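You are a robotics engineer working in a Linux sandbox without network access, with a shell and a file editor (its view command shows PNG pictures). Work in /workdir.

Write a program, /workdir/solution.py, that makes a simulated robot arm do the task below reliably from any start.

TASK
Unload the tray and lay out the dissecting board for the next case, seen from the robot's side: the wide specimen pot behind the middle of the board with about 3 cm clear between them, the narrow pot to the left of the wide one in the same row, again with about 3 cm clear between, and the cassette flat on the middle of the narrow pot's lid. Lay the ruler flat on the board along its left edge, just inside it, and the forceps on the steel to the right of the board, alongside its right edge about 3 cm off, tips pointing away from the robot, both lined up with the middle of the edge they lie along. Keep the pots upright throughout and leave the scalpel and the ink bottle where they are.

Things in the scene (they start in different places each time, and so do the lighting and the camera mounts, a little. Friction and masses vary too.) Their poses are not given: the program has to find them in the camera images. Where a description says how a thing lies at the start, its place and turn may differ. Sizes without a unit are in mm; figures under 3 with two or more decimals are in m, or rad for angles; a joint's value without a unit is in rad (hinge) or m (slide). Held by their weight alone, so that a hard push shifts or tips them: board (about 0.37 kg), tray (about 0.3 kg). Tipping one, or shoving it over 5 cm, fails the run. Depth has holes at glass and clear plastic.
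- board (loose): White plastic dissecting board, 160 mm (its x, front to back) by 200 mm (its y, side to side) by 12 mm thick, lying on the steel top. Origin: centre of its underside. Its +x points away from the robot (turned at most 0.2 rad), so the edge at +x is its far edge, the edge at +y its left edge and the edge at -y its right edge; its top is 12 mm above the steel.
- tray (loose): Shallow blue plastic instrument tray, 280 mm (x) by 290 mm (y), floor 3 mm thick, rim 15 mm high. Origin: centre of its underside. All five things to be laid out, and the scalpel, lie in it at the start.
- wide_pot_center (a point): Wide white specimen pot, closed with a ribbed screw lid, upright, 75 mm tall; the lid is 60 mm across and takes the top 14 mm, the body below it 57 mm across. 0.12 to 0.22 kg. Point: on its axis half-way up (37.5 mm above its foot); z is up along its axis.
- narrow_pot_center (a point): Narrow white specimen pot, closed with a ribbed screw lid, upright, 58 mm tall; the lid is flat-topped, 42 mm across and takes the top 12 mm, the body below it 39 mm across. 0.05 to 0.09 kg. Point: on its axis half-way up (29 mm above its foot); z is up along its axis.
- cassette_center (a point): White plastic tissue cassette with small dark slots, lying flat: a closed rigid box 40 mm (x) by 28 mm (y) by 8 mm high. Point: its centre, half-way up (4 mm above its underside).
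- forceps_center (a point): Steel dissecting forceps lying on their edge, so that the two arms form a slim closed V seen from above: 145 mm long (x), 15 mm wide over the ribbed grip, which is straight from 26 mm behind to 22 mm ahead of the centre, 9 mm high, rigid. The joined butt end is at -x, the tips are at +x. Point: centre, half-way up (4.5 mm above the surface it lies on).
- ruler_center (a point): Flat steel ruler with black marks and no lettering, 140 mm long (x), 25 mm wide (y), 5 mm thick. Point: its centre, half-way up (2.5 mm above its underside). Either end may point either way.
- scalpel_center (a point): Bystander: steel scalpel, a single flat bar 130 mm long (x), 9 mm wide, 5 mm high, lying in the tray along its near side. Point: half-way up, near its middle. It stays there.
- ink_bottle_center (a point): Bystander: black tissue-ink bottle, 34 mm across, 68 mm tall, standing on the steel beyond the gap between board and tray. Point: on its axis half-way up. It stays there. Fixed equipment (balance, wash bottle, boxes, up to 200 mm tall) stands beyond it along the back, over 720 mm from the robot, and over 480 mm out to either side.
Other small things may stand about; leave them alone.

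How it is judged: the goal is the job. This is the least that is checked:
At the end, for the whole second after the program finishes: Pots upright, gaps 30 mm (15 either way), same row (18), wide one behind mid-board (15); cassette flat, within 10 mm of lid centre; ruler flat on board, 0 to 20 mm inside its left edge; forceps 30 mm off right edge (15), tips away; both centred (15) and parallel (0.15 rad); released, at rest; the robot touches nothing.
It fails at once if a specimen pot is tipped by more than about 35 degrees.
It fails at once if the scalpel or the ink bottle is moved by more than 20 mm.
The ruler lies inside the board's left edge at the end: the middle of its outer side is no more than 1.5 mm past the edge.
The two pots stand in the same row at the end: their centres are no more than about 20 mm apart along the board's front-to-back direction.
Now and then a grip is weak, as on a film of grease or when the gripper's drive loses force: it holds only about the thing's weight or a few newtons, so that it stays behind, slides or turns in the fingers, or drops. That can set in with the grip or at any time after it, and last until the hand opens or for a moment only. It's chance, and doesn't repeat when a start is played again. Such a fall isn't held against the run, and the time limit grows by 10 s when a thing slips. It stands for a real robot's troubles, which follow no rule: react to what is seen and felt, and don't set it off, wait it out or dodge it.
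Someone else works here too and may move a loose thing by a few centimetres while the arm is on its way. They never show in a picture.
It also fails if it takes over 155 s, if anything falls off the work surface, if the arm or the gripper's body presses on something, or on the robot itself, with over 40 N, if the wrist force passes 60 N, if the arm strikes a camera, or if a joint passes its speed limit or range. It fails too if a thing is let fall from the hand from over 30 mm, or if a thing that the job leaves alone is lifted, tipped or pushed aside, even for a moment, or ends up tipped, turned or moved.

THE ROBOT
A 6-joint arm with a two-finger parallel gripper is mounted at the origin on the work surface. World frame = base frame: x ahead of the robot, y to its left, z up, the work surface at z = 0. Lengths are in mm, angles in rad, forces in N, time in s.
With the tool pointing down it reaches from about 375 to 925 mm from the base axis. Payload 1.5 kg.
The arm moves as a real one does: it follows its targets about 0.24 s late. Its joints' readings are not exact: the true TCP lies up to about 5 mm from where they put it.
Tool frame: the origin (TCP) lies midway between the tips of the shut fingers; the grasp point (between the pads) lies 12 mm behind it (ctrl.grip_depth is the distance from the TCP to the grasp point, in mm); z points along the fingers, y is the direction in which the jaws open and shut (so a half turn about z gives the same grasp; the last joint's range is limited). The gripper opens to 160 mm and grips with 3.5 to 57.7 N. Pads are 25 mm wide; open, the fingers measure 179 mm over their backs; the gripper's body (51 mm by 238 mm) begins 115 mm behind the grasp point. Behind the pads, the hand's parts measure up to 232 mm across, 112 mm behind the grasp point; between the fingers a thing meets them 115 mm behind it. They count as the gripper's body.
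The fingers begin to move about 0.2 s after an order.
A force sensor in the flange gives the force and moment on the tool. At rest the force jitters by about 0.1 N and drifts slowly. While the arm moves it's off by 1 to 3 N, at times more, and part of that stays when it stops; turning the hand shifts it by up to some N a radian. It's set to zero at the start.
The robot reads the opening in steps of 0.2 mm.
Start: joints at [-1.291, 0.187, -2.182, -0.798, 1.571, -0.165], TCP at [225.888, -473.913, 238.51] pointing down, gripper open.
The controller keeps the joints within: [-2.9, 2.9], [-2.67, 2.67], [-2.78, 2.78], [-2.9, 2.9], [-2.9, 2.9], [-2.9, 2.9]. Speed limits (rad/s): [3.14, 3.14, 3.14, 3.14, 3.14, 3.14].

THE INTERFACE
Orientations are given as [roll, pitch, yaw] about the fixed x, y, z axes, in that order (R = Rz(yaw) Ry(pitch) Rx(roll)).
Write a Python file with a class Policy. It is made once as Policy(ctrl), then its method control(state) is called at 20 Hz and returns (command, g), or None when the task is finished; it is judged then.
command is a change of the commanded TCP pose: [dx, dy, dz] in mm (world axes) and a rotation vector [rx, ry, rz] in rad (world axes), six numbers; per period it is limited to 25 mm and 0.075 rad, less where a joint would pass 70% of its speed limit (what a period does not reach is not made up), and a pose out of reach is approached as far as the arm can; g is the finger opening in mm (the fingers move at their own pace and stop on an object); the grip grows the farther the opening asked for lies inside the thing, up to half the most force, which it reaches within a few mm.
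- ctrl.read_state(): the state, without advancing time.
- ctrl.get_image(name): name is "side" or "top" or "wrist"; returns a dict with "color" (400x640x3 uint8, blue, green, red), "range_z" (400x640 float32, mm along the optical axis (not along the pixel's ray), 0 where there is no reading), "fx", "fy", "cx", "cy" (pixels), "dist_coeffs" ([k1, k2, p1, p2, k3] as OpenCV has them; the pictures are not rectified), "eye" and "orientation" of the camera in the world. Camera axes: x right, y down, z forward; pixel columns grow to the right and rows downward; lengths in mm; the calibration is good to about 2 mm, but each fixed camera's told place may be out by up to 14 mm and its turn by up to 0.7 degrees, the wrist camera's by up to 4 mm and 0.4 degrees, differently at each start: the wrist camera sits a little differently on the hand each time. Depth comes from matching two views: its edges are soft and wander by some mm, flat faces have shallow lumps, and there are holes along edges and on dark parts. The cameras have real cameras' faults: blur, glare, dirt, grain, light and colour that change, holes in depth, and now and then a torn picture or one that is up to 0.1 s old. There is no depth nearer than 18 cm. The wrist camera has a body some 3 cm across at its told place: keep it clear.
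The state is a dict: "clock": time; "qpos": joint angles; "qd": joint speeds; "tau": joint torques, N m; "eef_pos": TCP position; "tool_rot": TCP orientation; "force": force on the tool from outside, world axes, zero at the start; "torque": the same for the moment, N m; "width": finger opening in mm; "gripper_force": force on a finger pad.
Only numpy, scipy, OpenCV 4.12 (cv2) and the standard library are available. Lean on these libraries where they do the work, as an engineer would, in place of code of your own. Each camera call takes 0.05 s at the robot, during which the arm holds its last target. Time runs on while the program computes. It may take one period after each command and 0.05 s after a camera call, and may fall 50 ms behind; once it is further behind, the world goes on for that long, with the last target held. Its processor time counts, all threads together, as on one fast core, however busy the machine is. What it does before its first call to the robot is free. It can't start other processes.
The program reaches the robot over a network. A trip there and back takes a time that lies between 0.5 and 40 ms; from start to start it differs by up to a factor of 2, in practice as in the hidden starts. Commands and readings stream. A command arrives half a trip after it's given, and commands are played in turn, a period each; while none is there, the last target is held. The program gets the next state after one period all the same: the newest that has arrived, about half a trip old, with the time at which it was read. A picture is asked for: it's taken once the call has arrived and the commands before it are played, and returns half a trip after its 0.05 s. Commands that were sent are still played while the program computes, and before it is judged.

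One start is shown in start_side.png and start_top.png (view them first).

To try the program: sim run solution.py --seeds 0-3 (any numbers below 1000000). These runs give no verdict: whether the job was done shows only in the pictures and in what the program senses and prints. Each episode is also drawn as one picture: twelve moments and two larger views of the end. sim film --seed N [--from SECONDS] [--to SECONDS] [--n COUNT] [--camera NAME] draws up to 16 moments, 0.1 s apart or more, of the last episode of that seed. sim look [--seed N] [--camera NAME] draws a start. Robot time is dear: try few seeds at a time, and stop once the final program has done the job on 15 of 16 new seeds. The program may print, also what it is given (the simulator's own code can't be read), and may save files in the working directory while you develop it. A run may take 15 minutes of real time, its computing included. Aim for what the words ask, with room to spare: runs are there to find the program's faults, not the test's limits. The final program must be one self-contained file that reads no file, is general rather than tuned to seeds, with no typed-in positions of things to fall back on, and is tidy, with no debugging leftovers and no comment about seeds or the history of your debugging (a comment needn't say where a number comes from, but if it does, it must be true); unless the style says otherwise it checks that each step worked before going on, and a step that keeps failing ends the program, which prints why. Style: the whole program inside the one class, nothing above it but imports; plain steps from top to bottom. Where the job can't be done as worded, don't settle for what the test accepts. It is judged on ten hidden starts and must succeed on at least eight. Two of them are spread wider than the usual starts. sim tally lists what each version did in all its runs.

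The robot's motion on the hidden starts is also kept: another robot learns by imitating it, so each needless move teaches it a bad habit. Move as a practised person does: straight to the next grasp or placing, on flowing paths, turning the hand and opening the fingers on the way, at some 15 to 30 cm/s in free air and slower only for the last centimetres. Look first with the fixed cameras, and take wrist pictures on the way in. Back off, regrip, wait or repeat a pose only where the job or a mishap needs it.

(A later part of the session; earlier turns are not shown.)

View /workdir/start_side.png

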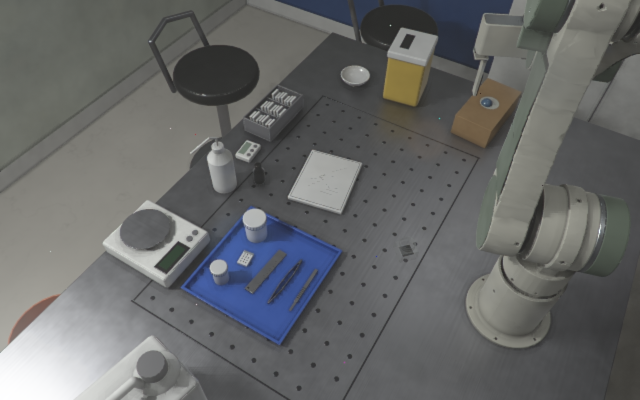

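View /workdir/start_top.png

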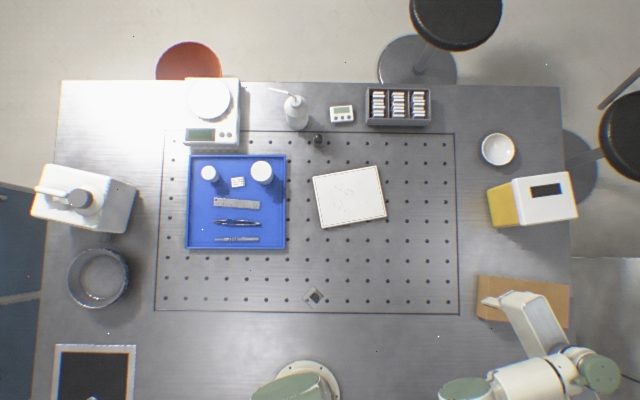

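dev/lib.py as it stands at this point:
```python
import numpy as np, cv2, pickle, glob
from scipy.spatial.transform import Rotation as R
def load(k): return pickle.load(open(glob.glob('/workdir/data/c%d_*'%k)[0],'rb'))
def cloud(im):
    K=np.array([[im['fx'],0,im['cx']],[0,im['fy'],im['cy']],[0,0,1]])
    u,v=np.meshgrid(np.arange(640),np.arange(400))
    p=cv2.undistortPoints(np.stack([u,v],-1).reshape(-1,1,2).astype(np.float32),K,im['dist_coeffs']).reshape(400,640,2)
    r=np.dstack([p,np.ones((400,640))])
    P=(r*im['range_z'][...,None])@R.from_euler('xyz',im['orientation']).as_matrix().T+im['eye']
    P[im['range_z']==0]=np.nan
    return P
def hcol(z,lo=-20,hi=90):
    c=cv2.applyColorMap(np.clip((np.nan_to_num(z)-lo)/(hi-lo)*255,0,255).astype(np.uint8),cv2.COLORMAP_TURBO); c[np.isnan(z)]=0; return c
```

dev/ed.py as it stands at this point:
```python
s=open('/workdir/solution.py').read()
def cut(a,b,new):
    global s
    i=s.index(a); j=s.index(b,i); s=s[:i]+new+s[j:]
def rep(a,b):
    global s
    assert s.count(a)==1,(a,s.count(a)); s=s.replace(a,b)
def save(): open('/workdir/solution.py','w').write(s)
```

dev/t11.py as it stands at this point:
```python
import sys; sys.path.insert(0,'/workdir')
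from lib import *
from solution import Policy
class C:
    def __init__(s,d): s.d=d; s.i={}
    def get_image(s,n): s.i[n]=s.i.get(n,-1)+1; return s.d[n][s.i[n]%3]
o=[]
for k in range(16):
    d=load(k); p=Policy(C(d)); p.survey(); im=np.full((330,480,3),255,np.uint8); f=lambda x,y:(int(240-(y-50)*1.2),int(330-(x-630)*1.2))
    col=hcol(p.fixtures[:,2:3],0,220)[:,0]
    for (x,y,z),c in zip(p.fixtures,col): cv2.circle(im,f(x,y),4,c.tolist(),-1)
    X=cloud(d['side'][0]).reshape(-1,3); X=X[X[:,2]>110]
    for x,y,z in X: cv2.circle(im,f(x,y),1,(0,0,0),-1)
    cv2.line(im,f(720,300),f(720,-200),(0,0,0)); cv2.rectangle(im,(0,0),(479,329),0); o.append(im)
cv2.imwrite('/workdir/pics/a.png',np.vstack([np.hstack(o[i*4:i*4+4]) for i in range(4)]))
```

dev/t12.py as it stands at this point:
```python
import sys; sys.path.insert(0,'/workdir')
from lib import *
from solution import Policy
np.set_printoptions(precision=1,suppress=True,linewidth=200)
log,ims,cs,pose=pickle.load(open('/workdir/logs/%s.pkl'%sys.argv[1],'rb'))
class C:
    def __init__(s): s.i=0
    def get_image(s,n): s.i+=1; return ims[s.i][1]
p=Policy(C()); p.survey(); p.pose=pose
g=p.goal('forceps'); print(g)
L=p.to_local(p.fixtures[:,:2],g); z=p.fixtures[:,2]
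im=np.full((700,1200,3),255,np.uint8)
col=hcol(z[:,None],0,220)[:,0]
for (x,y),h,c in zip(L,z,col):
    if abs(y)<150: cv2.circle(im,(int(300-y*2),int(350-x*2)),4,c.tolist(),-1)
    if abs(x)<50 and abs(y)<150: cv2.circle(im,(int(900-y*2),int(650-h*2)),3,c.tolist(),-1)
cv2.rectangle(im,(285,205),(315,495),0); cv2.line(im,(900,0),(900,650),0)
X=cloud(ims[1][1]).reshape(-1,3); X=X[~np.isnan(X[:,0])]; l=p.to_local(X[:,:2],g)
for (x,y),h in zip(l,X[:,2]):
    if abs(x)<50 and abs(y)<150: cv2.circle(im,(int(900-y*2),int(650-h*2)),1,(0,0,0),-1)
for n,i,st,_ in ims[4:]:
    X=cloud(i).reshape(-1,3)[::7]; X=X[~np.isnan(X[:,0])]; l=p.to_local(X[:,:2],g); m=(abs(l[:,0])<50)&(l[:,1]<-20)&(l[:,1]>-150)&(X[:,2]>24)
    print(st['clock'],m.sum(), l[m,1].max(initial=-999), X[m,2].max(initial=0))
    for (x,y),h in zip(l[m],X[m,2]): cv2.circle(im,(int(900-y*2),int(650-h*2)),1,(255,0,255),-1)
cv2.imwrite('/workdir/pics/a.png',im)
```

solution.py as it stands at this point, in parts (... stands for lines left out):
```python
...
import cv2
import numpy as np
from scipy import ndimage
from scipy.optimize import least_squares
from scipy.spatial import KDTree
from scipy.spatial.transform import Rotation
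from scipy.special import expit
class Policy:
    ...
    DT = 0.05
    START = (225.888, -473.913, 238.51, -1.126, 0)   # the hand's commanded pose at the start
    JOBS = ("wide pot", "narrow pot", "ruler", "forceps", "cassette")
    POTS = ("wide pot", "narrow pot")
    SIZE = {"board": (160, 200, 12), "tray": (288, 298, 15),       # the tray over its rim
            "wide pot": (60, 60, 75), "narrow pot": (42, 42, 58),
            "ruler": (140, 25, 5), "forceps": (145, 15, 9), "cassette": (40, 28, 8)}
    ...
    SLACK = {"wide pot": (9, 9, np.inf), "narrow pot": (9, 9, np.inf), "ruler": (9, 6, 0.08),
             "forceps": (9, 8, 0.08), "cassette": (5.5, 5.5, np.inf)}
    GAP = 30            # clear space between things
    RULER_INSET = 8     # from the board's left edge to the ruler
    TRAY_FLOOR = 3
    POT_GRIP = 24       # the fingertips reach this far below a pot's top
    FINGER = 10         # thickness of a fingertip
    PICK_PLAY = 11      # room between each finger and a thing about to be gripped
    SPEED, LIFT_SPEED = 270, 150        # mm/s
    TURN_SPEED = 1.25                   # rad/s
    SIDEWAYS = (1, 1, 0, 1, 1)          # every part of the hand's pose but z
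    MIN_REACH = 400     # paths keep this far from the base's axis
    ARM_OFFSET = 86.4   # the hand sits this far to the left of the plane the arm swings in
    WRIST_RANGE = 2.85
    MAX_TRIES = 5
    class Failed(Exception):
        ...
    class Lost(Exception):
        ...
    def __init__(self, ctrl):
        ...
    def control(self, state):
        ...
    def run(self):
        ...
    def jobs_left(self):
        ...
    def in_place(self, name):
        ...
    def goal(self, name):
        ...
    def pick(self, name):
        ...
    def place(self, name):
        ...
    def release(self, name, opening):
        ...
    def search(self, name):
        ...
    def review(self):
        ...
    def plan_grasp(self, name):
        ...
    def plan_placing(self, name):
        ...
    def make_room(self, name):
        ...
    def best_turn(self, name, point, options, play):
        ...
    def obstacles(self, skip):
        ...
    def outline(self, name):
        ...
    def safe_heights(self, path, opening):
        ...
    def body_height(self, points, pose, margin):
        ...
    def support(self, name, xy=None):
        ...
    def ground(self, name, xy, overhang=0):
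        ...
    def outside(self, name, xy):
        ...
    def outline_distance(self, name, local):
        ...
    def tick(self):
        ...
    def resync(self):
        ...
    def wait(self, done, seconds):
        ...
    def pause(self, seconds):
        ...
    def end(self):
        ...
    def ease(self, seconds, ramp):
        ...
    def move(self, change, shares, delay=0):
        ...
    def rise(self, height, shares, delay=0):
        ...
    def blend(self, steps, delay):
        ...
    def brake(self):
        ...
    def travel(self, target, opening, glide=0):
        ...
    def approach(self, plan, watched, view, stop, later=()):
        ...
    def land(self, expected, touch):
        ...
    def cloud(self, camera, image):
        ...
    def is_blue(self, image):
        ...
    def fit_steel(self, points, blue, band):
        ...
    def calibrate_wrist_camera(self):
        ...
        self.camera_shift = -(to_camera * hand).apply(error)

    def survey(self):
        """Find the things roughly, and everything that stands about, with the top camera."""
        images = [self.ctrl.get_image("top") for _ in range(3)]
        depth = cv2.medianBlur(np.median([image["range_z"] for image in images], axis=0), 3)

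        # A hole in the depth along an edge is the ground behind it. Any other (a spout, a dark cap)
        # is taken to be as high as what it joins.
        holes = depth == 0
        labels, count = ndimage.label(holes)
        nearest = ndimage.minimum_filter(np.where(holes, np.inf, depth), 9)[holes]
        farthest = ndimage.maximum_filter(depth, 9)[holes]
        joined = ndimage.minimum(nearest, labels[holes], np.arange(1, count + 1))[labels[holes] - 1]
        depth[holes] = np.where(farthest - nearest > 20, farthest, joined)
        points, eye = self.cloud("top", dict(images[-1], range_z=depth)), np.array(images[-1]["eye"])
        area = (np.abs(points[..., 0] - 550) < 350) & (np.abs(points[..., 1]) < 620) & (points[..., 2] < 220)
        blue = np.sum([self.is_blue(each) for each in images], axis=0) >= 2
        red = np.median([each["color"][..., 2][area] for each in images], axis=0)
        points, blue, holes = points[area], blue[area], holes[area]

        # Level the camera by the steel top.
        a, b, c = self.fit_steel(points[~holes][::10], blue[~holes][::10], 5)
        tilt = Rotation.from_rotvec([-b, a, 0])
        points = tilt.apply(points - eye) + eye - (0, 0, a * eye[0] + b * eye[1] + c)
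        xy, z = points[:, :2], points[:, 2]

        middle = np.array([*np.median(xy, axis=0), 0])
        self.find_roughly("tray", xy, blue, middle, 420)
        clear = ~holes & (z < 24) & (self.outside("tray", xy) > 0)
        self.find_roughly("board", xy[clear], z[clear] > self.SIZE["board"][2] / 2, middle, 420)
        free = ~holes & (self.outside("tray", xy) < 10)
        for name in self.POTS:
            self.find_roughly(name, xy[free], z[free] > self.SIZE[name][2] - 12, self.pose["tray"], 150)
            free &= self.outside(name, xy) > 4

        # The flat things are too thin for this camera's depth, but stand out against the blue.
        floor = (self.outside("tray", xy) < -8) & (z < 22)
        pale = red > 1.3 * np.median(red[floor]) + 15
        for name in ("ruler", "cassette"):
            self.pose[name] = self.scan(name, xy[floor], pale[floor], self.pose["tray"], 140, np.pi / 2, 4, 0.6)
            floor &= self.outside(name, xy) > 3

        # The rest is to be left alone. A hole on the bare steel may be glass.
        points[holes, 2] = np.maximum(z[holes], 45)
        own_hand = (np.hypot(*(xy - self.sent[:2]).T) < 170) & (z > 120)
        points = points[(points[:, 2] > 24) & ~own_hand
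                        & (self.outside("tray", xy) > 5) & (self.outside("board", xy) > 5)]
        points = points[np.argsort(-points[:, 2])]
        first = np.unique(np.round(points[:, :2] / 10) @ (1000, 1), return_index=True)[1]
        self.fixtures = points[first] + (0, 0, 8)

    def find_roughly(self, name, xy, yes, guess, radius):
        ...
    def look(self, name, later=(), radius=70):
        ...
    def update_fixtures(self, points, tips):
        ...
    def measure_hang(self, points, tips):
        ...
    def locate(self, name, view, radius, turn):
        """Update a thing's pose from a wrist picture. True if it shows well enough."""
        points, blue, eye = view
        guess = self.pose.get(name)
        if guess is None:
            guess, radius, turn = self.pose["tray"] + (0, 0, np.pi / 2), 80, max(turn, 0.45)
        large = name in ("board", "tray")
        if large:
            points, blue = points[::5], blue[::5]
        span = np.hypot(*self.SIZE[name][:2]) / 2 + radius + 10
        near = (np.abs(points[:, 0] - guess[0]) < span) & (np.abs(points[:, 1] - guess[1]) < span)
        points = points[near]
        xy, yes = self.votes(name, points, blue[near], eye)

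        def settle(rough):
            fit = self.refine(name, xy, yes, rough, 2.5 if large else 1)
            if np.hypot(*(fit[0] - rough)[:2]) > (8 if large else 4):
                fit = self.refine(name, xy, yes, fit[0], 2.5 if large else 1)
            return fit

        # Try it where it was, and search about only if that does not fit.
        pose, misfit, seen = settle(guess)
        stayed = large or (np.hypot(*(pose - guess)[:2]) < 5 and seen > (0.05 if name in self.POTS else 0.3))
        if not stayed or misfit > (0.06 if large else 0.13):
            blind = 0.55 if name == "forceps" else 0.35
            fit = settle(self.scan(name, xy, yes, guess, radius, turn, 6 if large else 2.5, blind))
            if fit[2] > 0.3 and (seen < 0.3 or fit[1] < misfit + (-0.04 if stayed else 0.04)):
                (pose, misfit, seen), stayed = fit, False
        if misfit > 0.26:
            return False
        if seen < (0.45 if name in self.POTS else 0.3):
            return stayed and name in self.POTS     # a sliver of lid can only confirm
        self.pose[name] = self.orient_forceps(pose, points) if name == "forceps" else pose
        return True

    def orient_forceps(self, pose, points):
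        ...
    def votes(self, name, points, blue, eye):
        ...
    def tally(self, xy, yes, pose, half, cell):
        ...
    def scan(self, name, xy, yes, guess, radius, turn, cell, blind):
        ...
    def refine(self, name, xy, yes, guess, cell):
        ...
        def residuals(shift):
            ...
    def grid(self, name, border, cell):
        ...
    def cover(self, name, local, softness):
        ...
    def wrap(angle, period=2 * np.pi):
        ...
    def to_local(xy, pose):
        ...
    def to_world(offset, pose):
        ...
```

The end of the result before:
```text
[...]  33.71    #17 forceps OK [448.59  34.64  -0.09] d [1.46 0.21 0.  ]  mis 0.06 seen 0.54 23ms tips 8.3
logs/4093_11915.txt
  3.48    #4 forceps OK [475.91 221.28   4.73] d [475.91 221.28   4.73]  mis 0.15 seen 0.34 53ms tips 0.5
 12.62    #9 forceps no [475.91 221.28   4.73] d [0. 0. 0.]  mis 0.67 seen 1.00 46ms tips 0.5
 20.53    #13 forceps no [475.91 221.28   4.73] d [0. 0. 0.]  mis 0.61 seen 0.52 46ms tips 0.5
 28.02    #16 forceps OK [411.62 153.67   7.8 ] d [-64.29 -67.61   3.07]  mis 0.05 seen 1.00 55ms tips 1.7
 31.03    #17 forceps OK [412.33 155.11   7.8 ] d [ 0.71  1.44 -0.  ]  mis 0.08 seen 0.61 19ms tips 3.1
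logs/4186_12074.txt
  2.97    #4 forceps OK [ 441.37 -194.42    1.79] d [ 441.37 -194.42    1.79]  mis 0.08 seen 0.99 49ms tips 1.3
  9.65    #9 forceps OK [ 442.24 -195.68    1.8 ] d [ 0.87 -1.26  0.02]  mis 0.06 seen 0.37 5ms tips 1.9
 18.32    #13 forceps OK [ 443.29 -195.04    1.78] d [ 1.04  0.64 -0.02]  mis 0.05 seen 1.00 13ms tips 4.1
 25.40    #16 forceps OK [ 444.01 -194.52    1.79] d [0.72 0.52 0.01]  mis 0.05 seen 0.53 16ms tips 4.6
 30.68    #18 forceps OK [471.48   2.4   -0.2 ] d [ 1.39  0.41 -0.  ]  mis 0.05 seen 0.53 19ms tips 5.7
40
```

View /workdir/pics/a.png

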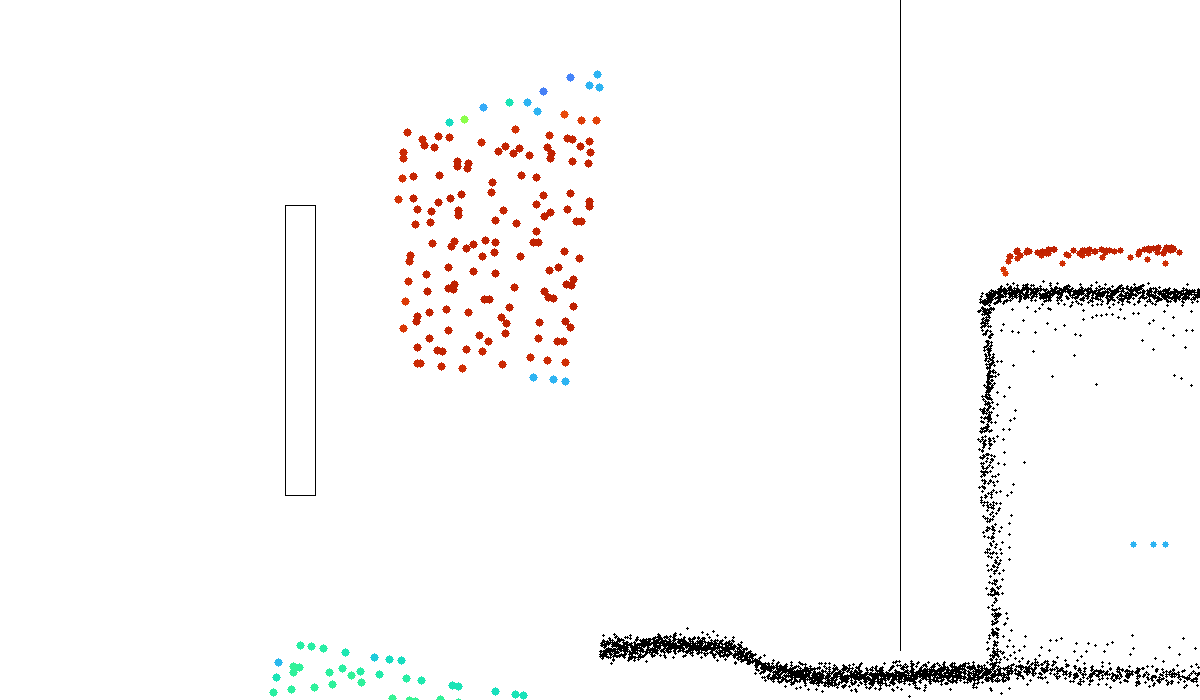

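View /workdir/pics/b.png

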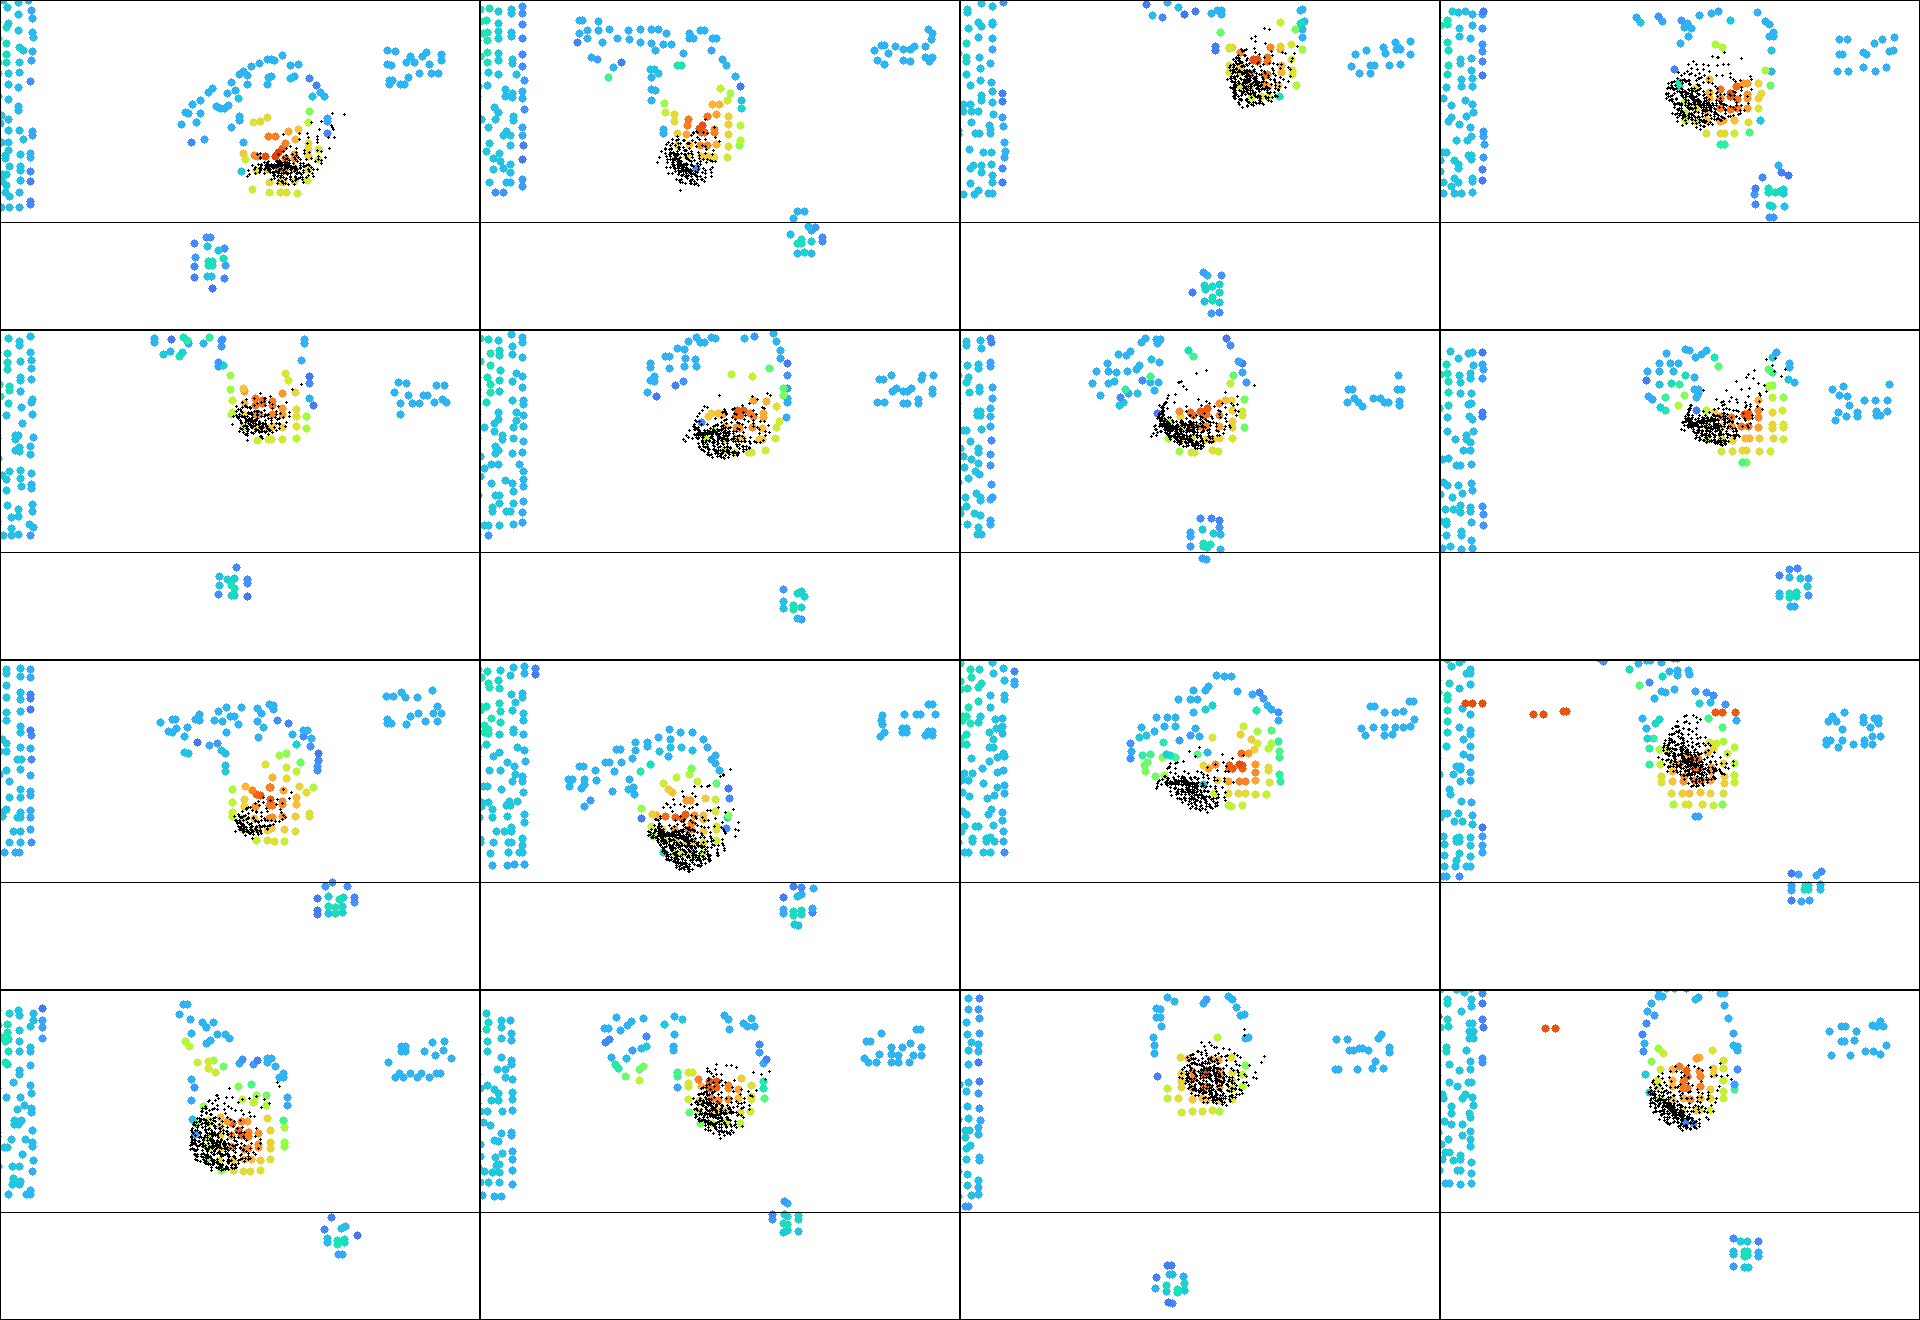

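```bash
cd /workdir/dev && cat > t13.py <<'E'
from lib import *
o=[]
for k in range(12):
    d=load(k); dep=cv2.medianBlur(np.median([i['range_z'] for i in d['top'][:3]],axis=0),3)
    c=hcol(np.where(dep==0,np.nan,1250-dep),-60,260)
    from scipy import ndimage
    w=ndimage.binary_opening(dep==0,np.ones((4,4))); c[w]=255
    o.append(c[40:320])
cv2.imwrite('/workdir/pics/a.png',np.vstack([np.hstack(o[i*3:i*3+3]) for i in range(4)]))
E
python3 t13.py
```

View /workdir/pics/a.png

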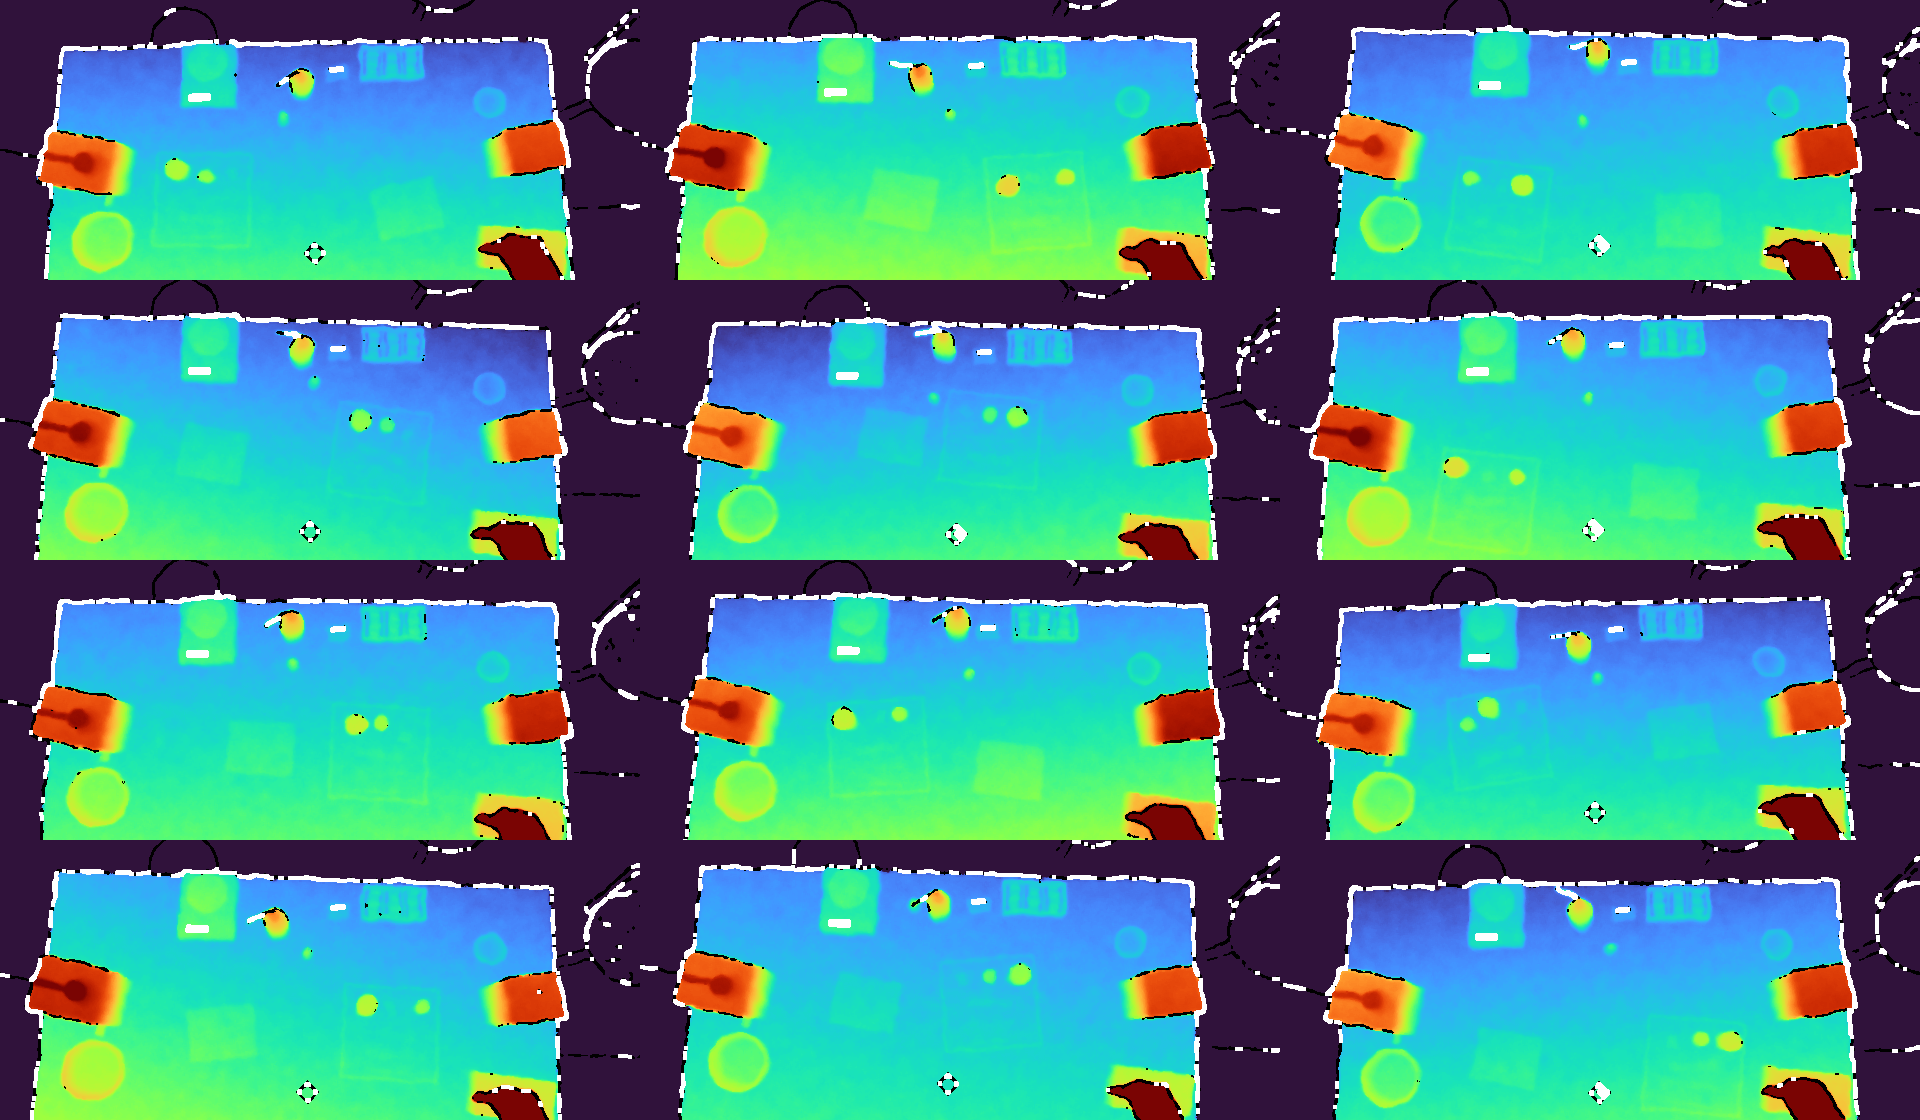

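```bash
cd /workdir/dev && python3 - <<'E'
from ed import *
cut("        # A hole in the depth along","        points, eye = self.cloud(\"top\"",'''        # A thin hole in the depth runs along an edge and is left out. A wide one (a spout, a dark cap)
        # is taken to be as high as what it joins.
        labels, count = ndimage.label(depth == 0)
        holes = ndimage.binary_opening(depth == 0, np.ones((4, 4)))
        nearest = ndimage.minimum_filter(np.where(depth == 0, np.inf, depth), 7)[labels > 0]
        depth[holes] = ndimage.minimum(nearest, labels[labels > 0], np.arange(1, count + 1))[labels[holes] - 1]
''')
rep('''        guess = self.pose.get(name)
        if guess is None:
''','''        guess = self.pose.get(name)
        enough = 0.45 if name in self.POTS else 0.6 if guess is None else 0.3       # share that must be in sight
        if guess is None:
''')
rep('''        if seen < (0.45 if name in self.POTS else 0.3):''','''        if seen < enough:''')
save()
E
python3 t11.py; cp ../pics/a.png ../pics/b.png; cat >> t12.py <<'E'
p.held='forceps'; p.held_width=14.7; p.hang=2; p.held_turn=0; p.sent=log[-1][0]
print(p.plan_placing('forceps')[0].tolist(), p.shift)
E
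python3 t12.py 4093_11915 | tail -1
```

View /workdir/pics/b.png

```text
[492.9432269991941, -495.19919459653164, 10.296546913403864, 0.12988884538197432, 0.6] {'forceps': array([0., 0.])}
```

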